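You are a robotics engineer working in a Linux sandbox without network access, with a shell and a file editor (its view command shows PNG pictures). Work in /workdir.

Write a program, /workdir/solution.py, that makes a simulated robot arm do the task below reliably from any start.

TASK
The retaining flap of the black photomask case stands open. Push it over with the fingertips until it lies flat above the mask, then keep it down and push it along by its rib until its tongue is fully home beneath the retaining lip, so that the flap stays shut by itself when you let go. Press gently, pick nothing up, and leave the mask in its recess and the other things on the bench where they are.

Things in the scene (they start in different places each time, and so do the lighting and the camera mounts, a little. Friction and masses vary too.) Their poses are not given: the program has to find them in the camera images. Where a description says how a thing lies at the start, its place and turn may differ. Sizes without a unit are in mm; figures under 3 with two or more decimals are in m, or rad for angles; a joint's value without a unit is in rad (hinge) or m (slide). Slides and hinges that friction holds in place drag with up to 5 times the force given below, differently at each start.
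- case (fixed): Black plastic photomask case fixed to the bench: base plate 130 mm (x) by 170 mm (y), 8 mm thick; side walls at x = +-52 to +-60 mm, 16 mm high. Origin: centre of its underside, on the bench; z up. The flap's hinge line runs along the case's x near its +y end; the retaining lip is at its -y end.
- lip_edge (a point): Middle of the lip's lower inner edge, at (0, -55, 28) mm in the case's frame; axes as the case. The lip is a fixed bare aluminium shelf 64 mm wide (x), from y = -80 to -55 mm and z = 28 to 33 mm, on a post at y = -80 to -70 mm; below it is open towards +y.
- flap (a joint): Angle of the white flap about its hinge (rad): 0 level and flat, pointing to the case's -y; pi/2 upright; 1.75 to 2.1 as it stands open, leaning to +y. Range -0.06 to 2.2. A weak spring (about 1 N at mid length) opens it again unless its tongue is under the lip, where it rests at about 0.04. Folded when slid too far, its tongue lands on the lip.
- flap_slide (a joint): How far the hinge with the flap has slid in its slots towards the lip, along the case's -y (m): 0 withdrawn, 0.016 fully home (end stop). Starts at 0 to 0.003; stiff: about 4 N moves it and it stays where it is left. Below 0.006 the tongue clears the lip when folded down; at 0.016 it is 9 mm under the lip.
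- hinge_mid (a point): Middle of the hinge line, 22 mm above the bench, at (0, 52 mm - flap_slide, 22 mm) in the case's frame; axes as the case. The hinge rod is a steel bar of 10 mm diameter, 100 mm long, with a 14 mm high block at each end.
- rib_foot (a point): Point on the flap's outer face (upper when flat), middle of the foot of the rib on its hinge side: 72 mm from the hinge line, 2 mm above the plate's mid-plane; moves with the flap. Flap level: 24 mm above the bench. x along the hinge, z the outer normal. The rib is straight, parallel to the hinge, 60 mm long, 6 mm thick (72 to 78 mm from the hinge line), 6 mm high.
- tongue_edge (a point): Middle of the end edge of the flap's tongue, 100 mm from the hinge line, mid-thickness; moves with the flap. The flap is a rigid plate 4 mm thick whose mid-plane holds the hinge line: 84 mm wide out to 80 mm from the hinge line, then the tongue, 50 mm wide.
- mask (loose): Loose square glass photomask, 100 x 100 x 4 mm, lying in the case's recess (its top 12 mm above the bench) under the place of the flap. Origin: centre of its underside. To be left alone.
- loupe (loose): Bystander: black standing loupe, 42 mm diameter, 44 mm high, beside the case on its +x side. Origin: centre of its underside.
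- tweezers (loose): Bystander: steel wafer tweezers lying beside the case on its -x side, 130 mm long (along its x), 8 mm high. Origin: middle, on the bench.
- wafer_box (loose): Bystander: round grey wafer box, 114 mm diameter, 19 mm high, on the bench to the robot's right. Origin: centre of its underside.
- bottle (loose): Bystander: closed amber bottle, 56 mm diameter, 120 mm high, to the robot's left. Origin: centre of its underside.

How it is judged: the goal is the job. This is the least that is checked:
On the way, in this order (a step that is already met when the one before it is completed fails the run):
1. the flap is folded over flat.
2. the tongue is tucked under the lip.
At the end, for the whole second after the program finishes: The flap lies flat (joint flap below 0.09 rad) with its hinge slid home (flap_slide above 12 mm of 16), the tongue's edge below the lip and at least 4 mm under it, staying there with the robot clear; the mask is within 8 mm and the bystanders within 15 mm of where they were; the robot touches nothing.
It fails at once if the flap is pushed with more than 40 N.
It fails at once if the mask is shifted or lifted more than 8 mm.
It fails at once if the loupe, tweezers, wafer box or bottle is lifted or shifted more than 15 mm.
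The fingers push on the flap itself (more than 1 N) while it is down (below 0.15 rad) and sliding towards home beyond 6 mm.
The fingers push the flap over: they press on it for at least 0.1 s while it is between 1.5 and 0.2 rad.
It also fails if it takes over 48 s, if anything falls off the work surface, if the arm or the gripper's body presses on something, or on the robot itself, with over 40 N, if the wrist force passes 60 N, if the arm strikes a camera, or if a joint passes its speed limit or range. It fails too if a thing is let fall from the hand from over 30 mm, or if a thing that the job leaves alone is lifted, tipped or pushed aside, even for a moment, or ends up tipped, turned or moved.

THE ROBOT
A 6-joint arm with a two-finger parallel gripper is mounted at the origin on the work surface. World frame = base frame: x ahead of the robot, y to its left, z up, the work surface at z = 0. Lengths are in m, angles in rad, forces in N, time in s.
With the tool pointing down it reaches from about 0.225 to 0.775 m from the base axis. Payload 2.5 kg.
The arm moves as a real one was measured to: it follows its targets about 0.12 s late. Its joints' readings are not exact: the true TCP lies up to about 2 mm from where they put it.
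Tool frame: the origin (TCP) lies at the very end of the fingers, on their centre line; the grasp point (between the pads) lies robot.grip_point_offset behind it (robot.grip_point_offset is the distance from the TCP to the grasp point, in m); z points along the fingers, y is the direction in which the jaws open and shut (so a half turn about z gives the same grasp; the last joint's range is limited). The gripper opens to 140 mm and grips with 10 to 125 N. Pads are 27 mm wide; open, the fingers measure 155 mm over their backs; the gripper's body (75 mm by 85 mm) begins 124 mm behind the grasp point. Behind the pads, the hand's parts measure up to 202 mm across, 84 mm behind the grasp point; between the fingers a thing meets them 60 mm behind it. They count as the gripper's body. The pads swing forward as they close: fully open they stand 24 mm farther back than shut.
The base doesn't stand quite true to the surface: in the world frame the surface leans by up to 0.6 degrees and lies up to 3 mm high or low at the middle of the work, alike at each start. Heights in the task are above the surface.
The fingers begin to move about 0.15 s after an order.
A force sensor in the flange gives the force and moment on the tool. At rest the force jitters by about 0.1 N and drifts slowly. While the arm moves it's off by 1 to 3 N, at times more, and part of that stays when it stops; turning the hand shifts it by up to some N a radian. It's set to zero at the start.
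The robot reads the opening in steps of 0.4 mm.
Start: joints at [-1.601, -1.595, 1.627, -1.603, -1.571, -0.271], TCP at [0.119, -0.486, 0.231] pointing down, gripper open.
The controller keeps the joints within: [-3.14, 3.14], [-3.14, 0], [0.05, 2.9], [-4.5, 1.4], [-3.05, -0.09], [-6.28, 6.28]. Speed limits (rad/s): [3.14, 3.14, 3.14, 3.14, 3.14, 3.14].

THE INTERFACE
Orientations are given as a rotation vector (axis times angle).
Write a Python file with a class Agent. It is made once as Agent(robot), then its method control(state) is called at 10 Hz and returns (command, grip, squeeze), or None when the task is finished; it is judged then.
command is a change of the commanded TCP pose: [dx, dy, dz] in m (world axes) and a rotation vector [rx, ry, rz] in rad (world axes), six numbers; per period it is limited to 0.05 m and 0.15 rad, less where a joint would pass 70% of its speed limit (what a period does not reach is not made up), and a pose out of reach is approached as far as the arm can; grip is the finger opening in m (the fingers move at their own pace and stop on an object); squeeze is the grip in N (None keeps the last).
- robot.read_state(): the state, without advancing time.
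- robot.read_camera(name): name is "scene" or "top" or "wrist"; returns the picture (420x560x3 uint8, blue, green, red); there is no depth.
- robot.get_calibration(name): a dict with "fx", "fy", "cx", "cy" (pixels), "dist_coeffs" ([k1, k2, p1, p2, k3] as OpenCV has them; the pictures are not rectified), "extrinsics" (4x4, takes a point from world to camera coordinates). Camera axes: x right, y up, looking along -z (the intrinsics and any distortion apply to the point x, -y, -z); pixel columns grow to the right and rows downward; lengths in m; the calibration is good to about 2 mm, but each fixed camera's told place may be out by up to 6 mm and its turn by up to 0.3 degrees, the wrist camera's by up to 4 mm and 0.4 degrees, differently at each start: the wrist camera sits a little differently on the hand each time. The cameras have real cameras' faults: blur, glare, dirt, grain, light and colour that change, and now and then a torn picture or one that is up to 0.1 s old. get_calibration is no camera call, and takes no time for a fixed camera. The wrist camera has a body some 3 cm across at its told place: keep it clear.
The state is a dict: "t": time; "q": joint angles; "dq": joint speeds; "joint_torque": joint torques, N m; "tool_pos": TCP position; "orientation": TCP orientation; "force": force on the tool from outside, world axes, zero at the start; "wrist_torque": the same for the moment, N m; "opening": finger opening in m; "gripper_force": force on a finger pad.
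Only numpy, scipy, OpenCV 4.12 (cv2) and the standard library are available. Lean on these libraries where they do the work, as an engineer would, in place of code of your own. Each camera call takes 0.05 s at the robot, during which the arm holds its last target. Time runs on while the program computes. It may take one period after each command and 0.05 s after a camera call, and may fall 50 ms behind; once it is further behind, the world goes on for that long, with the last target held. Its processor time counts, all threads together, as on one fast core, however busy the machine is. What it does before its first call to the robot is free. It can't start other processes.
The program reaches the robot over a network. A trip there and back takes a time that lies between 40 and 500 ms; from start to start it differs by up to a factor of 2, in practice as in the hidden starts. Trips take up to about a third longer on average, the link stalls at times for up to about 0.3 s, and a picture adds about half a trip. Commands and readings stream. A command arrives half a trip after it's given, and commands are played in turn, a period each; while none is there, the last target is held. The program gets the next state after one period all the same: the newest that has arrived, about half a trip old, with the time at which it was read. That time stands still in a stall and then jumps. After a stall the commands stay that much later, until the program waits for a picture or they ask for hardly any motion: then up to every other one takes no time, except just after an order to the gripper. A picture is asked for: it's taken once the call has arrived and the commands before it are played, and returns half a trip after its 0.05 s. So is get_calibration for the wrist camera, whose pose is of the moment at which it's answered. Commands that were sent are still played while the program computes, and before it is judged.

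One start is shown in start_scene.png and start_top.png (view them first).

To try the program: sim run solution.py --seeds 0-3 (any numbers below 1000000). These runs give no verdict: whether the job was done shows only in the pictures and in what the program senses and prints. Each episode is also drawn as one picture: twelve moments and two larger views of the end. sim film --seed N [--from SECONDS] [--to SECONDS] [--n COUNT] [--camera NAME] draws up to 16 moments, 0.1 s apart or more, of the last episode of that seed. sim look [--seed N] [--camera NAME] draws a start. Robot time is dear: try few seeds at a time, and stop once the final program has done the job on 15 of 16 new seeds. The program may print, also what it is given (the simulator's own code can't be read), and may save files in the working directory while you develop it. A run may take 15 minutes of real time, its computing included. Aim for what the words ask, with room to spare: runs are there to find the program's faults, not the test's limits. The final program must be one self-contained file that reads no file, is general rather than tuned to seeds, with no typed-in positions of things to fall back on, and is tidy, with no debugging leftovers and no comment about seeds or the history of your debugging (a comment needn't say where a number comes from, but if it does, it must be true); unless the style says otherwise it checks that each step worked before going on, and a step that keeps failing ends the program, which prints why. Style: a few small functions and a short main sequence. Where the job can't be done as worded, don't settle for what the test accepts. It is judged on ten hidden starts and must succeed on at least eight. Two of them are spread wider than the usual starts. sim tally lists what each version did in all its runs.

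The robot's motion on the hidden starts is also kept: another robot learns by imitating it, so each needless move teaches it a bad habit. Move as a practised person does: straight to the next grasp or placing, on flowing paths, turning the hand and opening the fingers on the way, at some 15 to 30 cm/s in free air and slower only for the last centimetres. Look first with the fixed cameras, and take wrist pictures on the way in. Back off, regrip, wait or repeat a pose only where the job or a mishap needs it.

View /workdir/start_scene.png

View /workdir/start_top.png

```bash
cd /workdir; ls -la; sim --help; sim run --help; sim look --help; sim film --help; nproc; python3 -V
```

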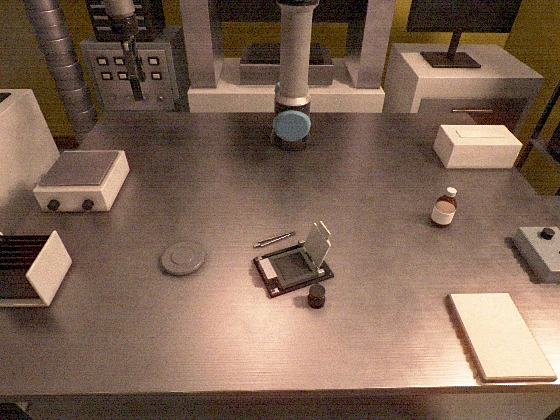

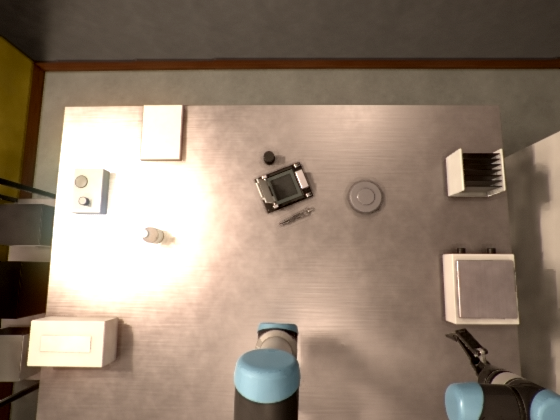

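```text
total 756
drwxr-xr-x  3 agent agent   4096 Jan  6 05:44 .
drwxr-xr-x 23 root  root    4096 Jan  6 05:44 ..
drwxr-xr-x  2 agent agent   4096 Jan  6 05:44 pics
-rw-r--r--  1 agent agent 506905 Jan  1  1970 start_scene.png
-rw-r--r--  1 agent agent 250612 Jan  1  1970 start_top.png
usage: sim [-h] {run,look,film,tally} ...

positional arguments:
  {run,look,film,tally}

options:
  -h, --help            show this help message and exit
usage: sim run [-h] [--seeds SEEDS] [--film] program

positional arguments:
  program

options:
  -h, --help     show this help message and exit
  --seeds SEEDS
  --film
usage: sim look [-h] [--seed SEED] [--camera CAMERA]

options:
  -h, --help       show this help message and exit
  --seed SEED
  --camera CAMERA
usage: sim film [-h] [--seed SEED] [--from START] [--to STOP] [--n N]
                [--camera CAMERA]

options:
  -h, --help       show this help message and exit
  --seed SEED
  --from START
  --to STOP
  --n N
  --camera CAMERA
4
Python 3.13.15
```

```bash
cd /workdir; for s in 1 2 3 4 5 6; do sim look --seed $s --camera top; sim look --seed $s --camera scene; done; sim look --seed 1 --camera wrist; ls pics; python3 -c "
import cv2,numpy as np
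a=cv2.imread('start_scene.png')[200:320,230:370];b=cv2.imread('start_top.png')[130:250,215:355]
cv2.imwrite('z.png',cv2.resize(np.hstack([a,b]),None,fx=5,fy=5,interpolation=cv2.INTER_CUBIC))"
```

View /workdir/z.png

```text
picture: /workdir/pics/look_1.png
picture: /workdir/pics/look_2.png
picture: /workdir/pics/look_3.png
picture: /workdir/pics/look_4.png
picture: /workdir/pics/look_5.png
picture: /workdir/pics/look_6.png
picture: /workdir/pics/look_7.png
picture: /workdir/pics/look_8.png
picture: /workdir/pics/look_9.png
picture: /workdir/pics/look_10.png
picture: /workdir/pics/look_11.png
picture: /workdir/pics/look_12.png
picture: /workdir/pics/look_13.png
look_1.png
look_10.png
look_11.png
look_12.png
look_13.png
look_2.png
look_3.png
look_4.png
look_5.png
look_6.png
look_7.png
look_8.png
look_9.png
```

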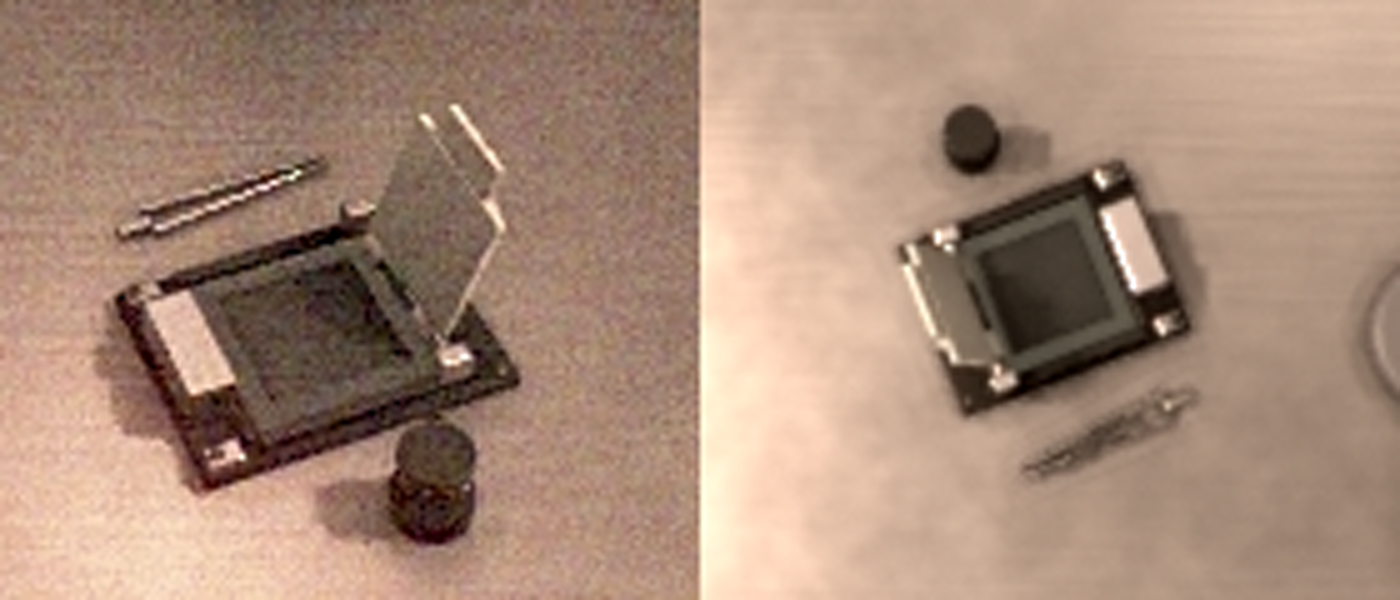

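```bash
cd /workdir; python3 -c "
import cv2,numpy as np
im=[cv2.imread(f'pics/look_{i}.png') for i in range(1,14)]
print([i.shape for i in im])
cv2.imwrite('z.png',np.vstack([np.hstack(im[0:6:2]),np.hstack(im[1:6:2]),np.hstack(im[6:12:2]),np.hstack(im[7:12:2])]))"
```

View /workdir/z.png

View /workdir/pics/look_13.png

```text
[(420, 560, 3), (420, 560, 3), (420, 560, 3), (420, 560, 3), (420, 560, 3), (420, 560, 3), (420, 560, 3), (420, 560, 3), (420, 560, 3), (420, 560, 3), (420, 560, 3), (420, 560, 3), (420, 560, 3)]
```

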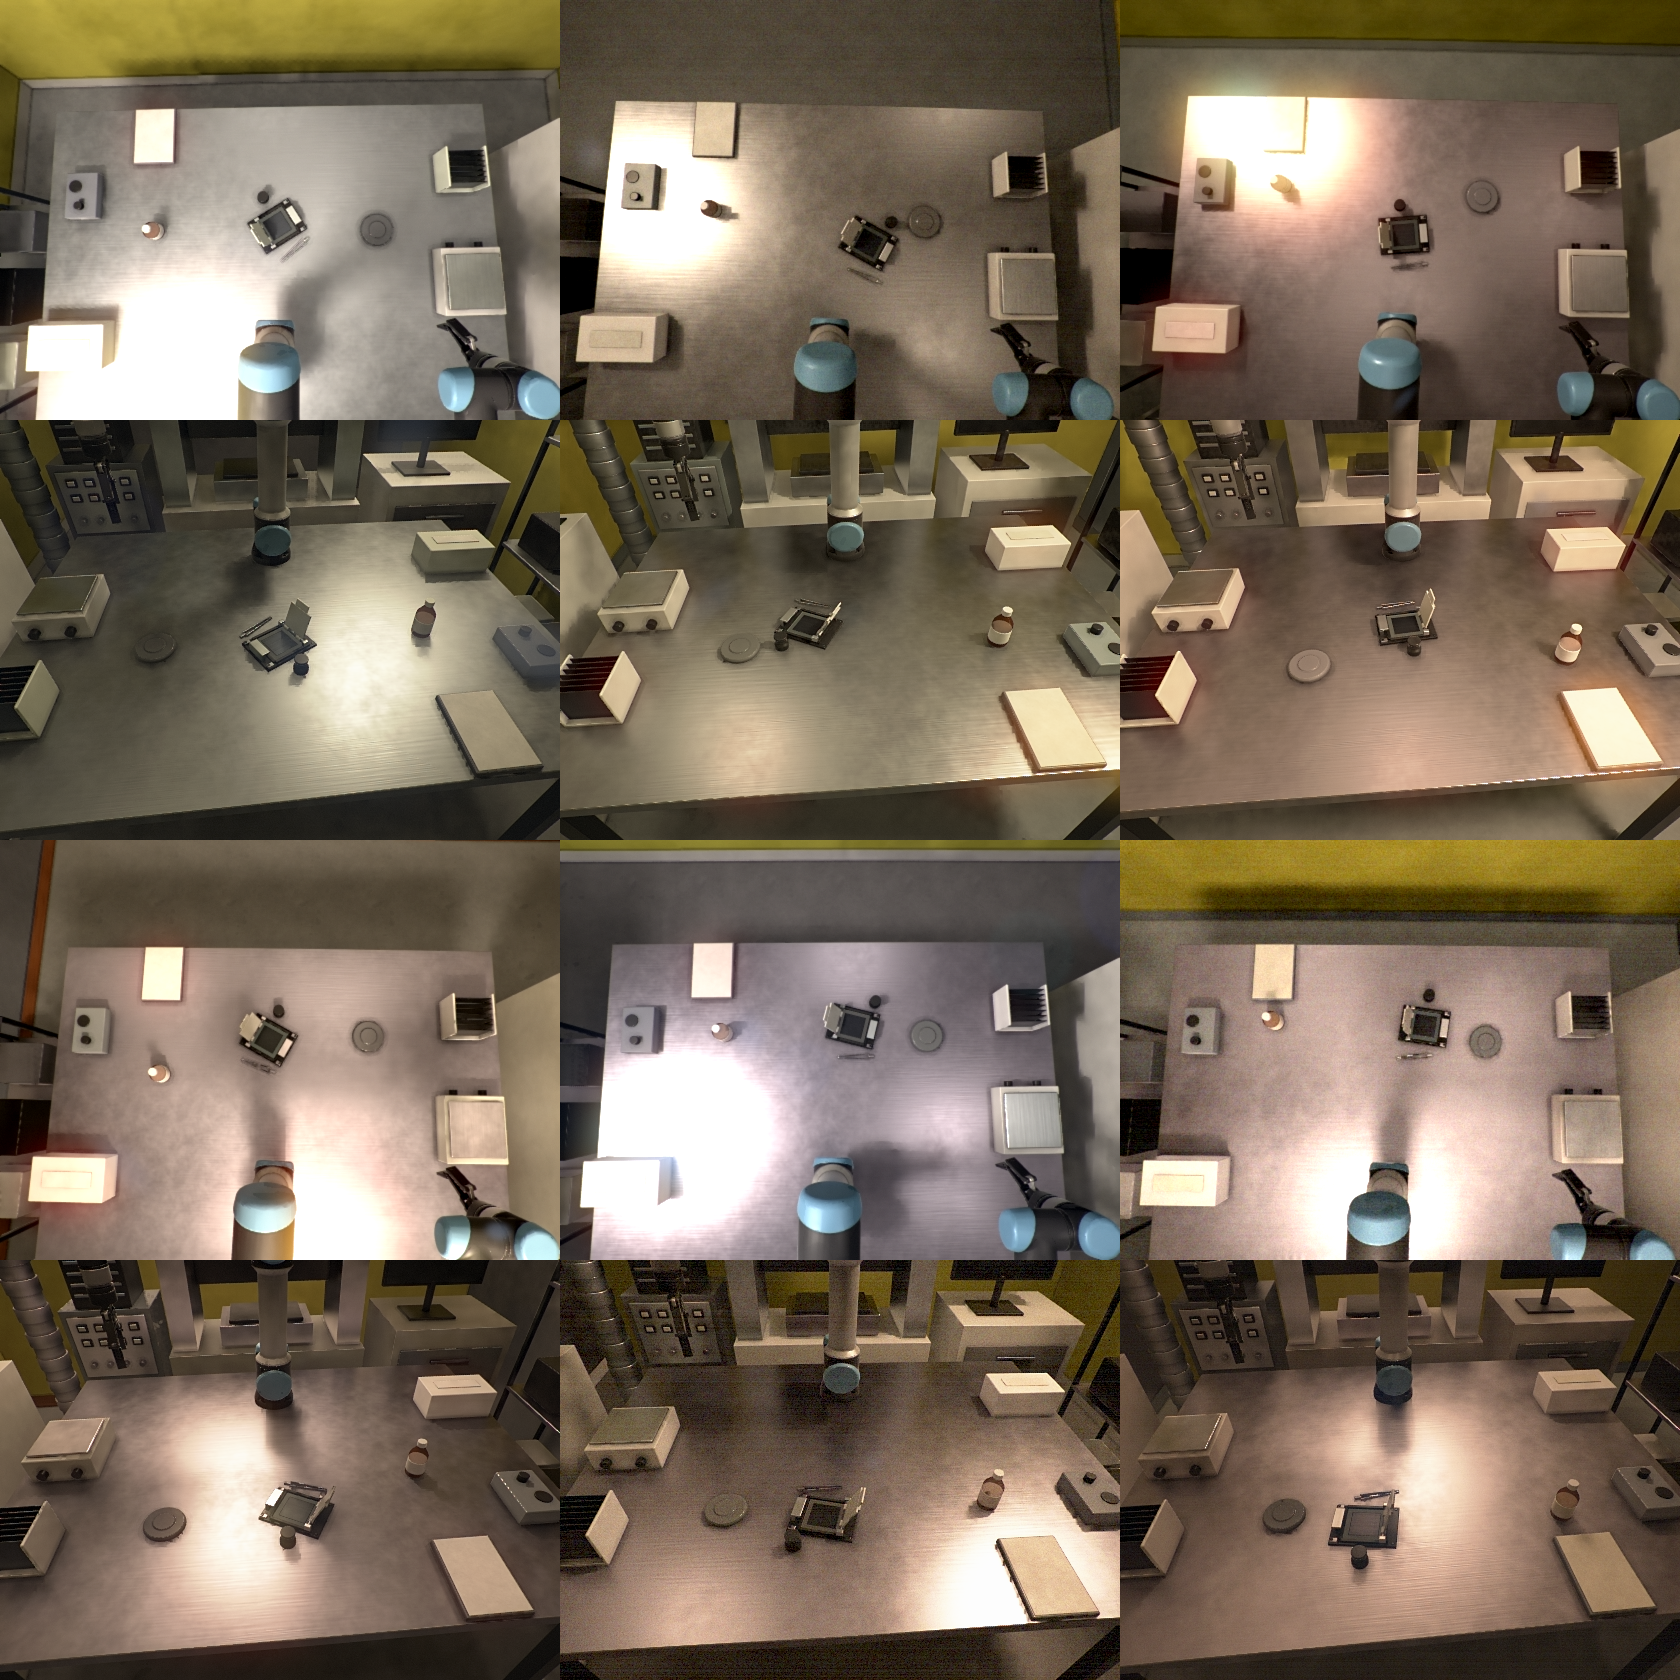

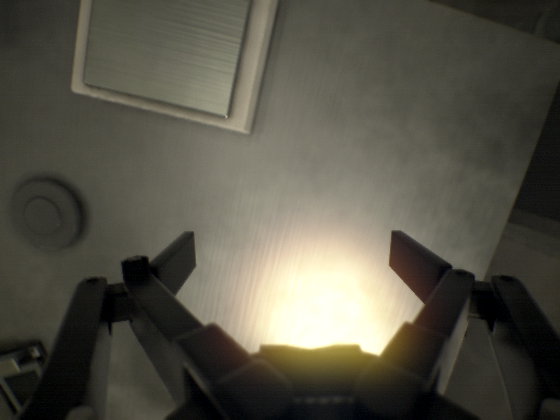

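```bash
cd /workdir; mkdir -p data; cat > probe.py <<'E'
import numpy as np, pickle, time, glob
class Agent:
    def __init__(s, robot): s.r=robot
    def control(s, st):
        r=s.r; d={'state':st,'off':r.grip_point_offset}
        for n in ('top','scene','wrist'):
            d[n]=(r.read_camera(n), r.get_calibration(n)); print(n, r.read_state()['t'])
        k=len(glob.glob('/workdir/data/fix_*'))
        pickle.dump(d,open(f'/workdir/data/fix_{time.time_ns()}.pkl','wb'))
        return None
E
time sim run probe.py --seeds 0-11; ls data; python3 -c "
import pickle,glob,numpy as np
np.set_printoptions(precision=4,suppress=True)
for f in sorted(glob.glob('data/fix*'))[:2]:
  d=pickle.load(open(f,'rb'));print(d['state'],d['off'])
  for n in ('top','scene','wrist'): print(n,d[n][1],np.linalg.inv(d[n][1]['extrinsics'])[:3,3])
"
```

```text
seed 0: ran (2.0 s)
  peaks (forces smoothed over 0.04 s; joint_speed as a share of its limit): {'wrist_N': 0.03, 'joint_speed': 0.0}
  printed:
    top 0.1417
    scene 0.375
    wrist 0.6417
seed 1: ran (1.84 s)
  peaks (forces smoothed over 0.04 s; joint_speed as a share of its limit): {'wrist_N': 0.03, 'joint_speed': 0.0}
  printed:
    top 0.1167
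    scene 0.275
    wrist 0.5083
seed 2: ran (2.11 s)
  peaks (forces smoothed over 0.04 s; joint_speed as a share of its limit): {'wrist_N': 0.03, 'joint_speed': 0.0}
  printed:
    top 0.2333
    scene 0.4333
    wrist 0.7667
seed 3: ran (1.93 s)
  peaks (forces smoothed over 0.04 s; joint_speed as a share of its limit): {'wrist_N': 0.03, 'joint_speed': 0.0}
  printed:
    top 0.1333
    scene 0.3167
    wrist 0.5917
seed 4: ran (1.98 s)
  peaks (forces smoothed over 0.04 s; joint_speed as a share of its limit): {'wrist_N': 0.03, 'joint_speed': 0.0}
  printed:
    top 0.15
    scene 0.35
    wrist 0.6417
seed 5: ran (2.07 s)
  peaks (forces smoothed over 0.04 s; joint_speed as a share of its limit): {'wrist_N': 0.03, 'joint_speed': 0.0}
  printed:
    top 0.1167
    scene 0.4833
    wrist 0.7417
seed 6: ran (1.87 s)
  peaks (forces smoothed over 0.04 s; joint_speed as a share of its limit): {'wrist_N': 0.03, 'joint_speed': 0.0}
  printed:
    top 0.1333
    scene 0.3
    wrist 0.5333
seed 7: ran (2.13 s)
  peaks (forces smoothed over 0.04 s; joint_speed as a share of its limit): {'wrist_N': 0.03, 'joint_speed': 0.0}
  printed:
    top 0.2
    scene 0.4083
    wrist 0.7667
seed 8: ran (1.87 s)
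  peaks (forces smoothed over 0.04 s; joint_speed as a share of its limit): {'wrist_N': 0.03, 'joint_speed': 0.0}
  printed:
    top 0.1417
    scene 0.3083
    wrist 0.5333
seed 9: ran (2.07 s)
  peaks (forces smoothed over 0.04 s; joint_speed as a share of its limit): {'wrist_N': 0.03, 'joint_speed': 0.0}
  printed:
    top 0.175
    scene 0.3917
    wrist 0.7083
seed 10: ran (1.94 s)
  peaks (forces smoothed over 0.04 s; joint_speed as a share of its limit): {'wrist_N': 0.03, 'joint_speed': 0.0}
  printed:
    top 0.1333
    scene 0.3
    wrist 0.6
seed 11: ran (2.12 s)
  peaks (forces smoothed over 0.04 s; joint_speed as a share of its limit): {'wrist_N': 0.03, 'joint_speed': 0.0}
  printed:
    top 0.1833
    scene 0.35
    wrist 0.7583
12 run
fix_1799214408303783864.pkl
fix_1799214408463240511.pkl
fix_1799214408914347776.pkl
fix_1799214410031886815.pkl
fix_1799214412863146871.pkl
fix_1799214412965768787.pkl
fix_1799214413128669964.pkl
fix_1799214416362693432.pkl
fix_1799214418062053822.pkl
fix_1799214418939526465.pkl
fix_1799214419177191771.pkl
fix_1799214421275905868.pkl
{'t': 0.0, 'q': array([-1.6013, -1.5945,  1.6272, -1.6035, -1.5708, -0.2713]), 'dq': array([-0.0005,  0.0004, -0.002 , -0.0003,  0.0031,  0.0024]), 'joint_torque': array([  0.1165, -22.905 , -23.6397,  -2.6766,   0.0454,   0.0585]), 'tool_pos': array([ 0.1192, -0.4856,  0.2312]), 'orientation': array([ 2.4722, -1.9385, -0.    ]), 'force': array([0., 0., 0.]), 'wrist_torque': array([0.0045, 0.003 , 0.0017]), 'gripper_force': 0.0, 'opening': 0.139875} 0.0188
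top {'fx': 379.5575, 'fy': 379.12, 'cx': 279.01875, 'cy': 208.51999999999998, 'dist_coeffs': array([-0.0547,  0.0615,  0.0004,  0.0008, -0.0205]), 'extrinsics': array([[-0.02  , -0.9998,  0.0033, -0.0076],
       [ 0.9888, -0.0193,  0.148 , -0.5531],
       [-0.1479,  0.0062,  0.989 , -1.2618],
       [ 0.    ,  0.    ,  0.    ,  1.    ]])} [ 0.3602 -0.0104  1.3298]
scene {'fx': 378.0991666666667, 'fy': 377.6208333333334, 'cx': 283.57166666666666, 'cy': 209.75083333333333, 'dist_coeffs': array([-0.0562,  0.0644,  0.0006,  0.0008, -0.0208]), 'extrinsics': array([[ 0.1104,  0.9939,  0.0009, -0.0504],
       [-0.6598,  0.0726,  0.748 ,  0.2925],
       [ 0.7433, -0.0832,  0.6637, -1.4515],
       [ 0.    ,  0.    ,  0.    ,  1.    ]])} [ 1.2775 -0.0919  0.7447]
wrist {'fx': 292.0166666666667, 'fy': 296.15833333333336, 'cx': 279.5, 'cy': 209.5, 'dist_coeffs': array([-0.0428, -0.001 ,  0.    ,  0.    ,  0.    ]), 'extrinsics': array([[-0.9712, -0.2384,  0.0001,  0.0118],
       [ 0.2333, -0.9505, -0.2052, -0.4633],
       [ 0.049 , -0.1993,  0.9787, -0.5628],
       [ 0.    ,  0.    ,  0.    ,  1.    ]])} [ 0.1471 -0.5497  0.4557]
{'t': 0.0, 'q': array([-1.6013, -1.5945,  1.6272, -1.6035, -1.5708, -0.2713]), 'dq': array([-0.0012,  0.0013,  0.0006,  0.0013, -0.0005, -0.0013]), 'joint_torque': array([  0.0505, -23.0535, -23.6874,  -2.6166,   0.0113,  -0.009 ]), 'tool_pos': array([ 0.1193, -0.4856,  0.2312]), 'orientation': array([-2.4722,  1.9385, -0.    ]), 'force': array([0., 0., 0.]), 'wrist_torque': array([-0.0035,  0.0006,  0.0027]), 'gripper_force': 0.0, 'opening': 0.139875} 0.0188
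top {'fx': 379.5575, 'fy': 379.12, 'cx': 279.01875, 'cy': 208.51999999999998, 'dist_coeffs': array([-0.0547,  0.0615,  0.0004,  0.0008, -0.0205]), 'extrinsics': array([[ 0.0233, -0.9997,  0.0008, -0.0202],
       [ 0.993 ,  0.0232,  0.1156, -0.5362],
       [-0.1156, -0.0019,  0.9933, -1.2827],
       [ 0.    ,  0.    ,  0.    ,  1.    ]])} [ 0.3847 -0.0102  1.3361]
scene {'fx': 378.0991666666667, 'fy': 377.6208333333334, 'cx': 283.57166666666666, 'cy': 209.75083333333333, 'dist_coeffs': array([-0.0562,  0.0644,  0.0006,  0.0008, -0.0208]), 'extrinsics': array([[ 0.0761,  0.997 , -0.0131, -0.009 ],
       [-0.6758,  0.0612,  0.7345,  0.3132],
       [ 0.7331, -0.0471,  0.6785, -1.4742],
       [ 0.    ,  0.    ,  0.    ,  1.    ]])} [ 1.2931 -0.0796  0.77  ]
wrist {'fx': 292.0166666666667, 'fy': 296.15833333333336, 'cx': 279.5, 'cy': 209.5, 'dist_coeffs': array([-0.0428, -0.001 ,  0.    ,  0.    ,  0.    ]), 'extrinsics': array([[-0.9712, -0.2384,  0.0001,  0.0118],
       [ 0.2333, -0.9505, -0.2052, -0.4633],
       [ 0.049 , -0.1993,  0.9787, -0.5628],
       [ 0.    ,  0.    ,  0.    ,  1.    ]])} [ 0.1471 -0.5497  0.4557]

real	0m18.261s
user	0m0.034s
sys	0m0.002s
```

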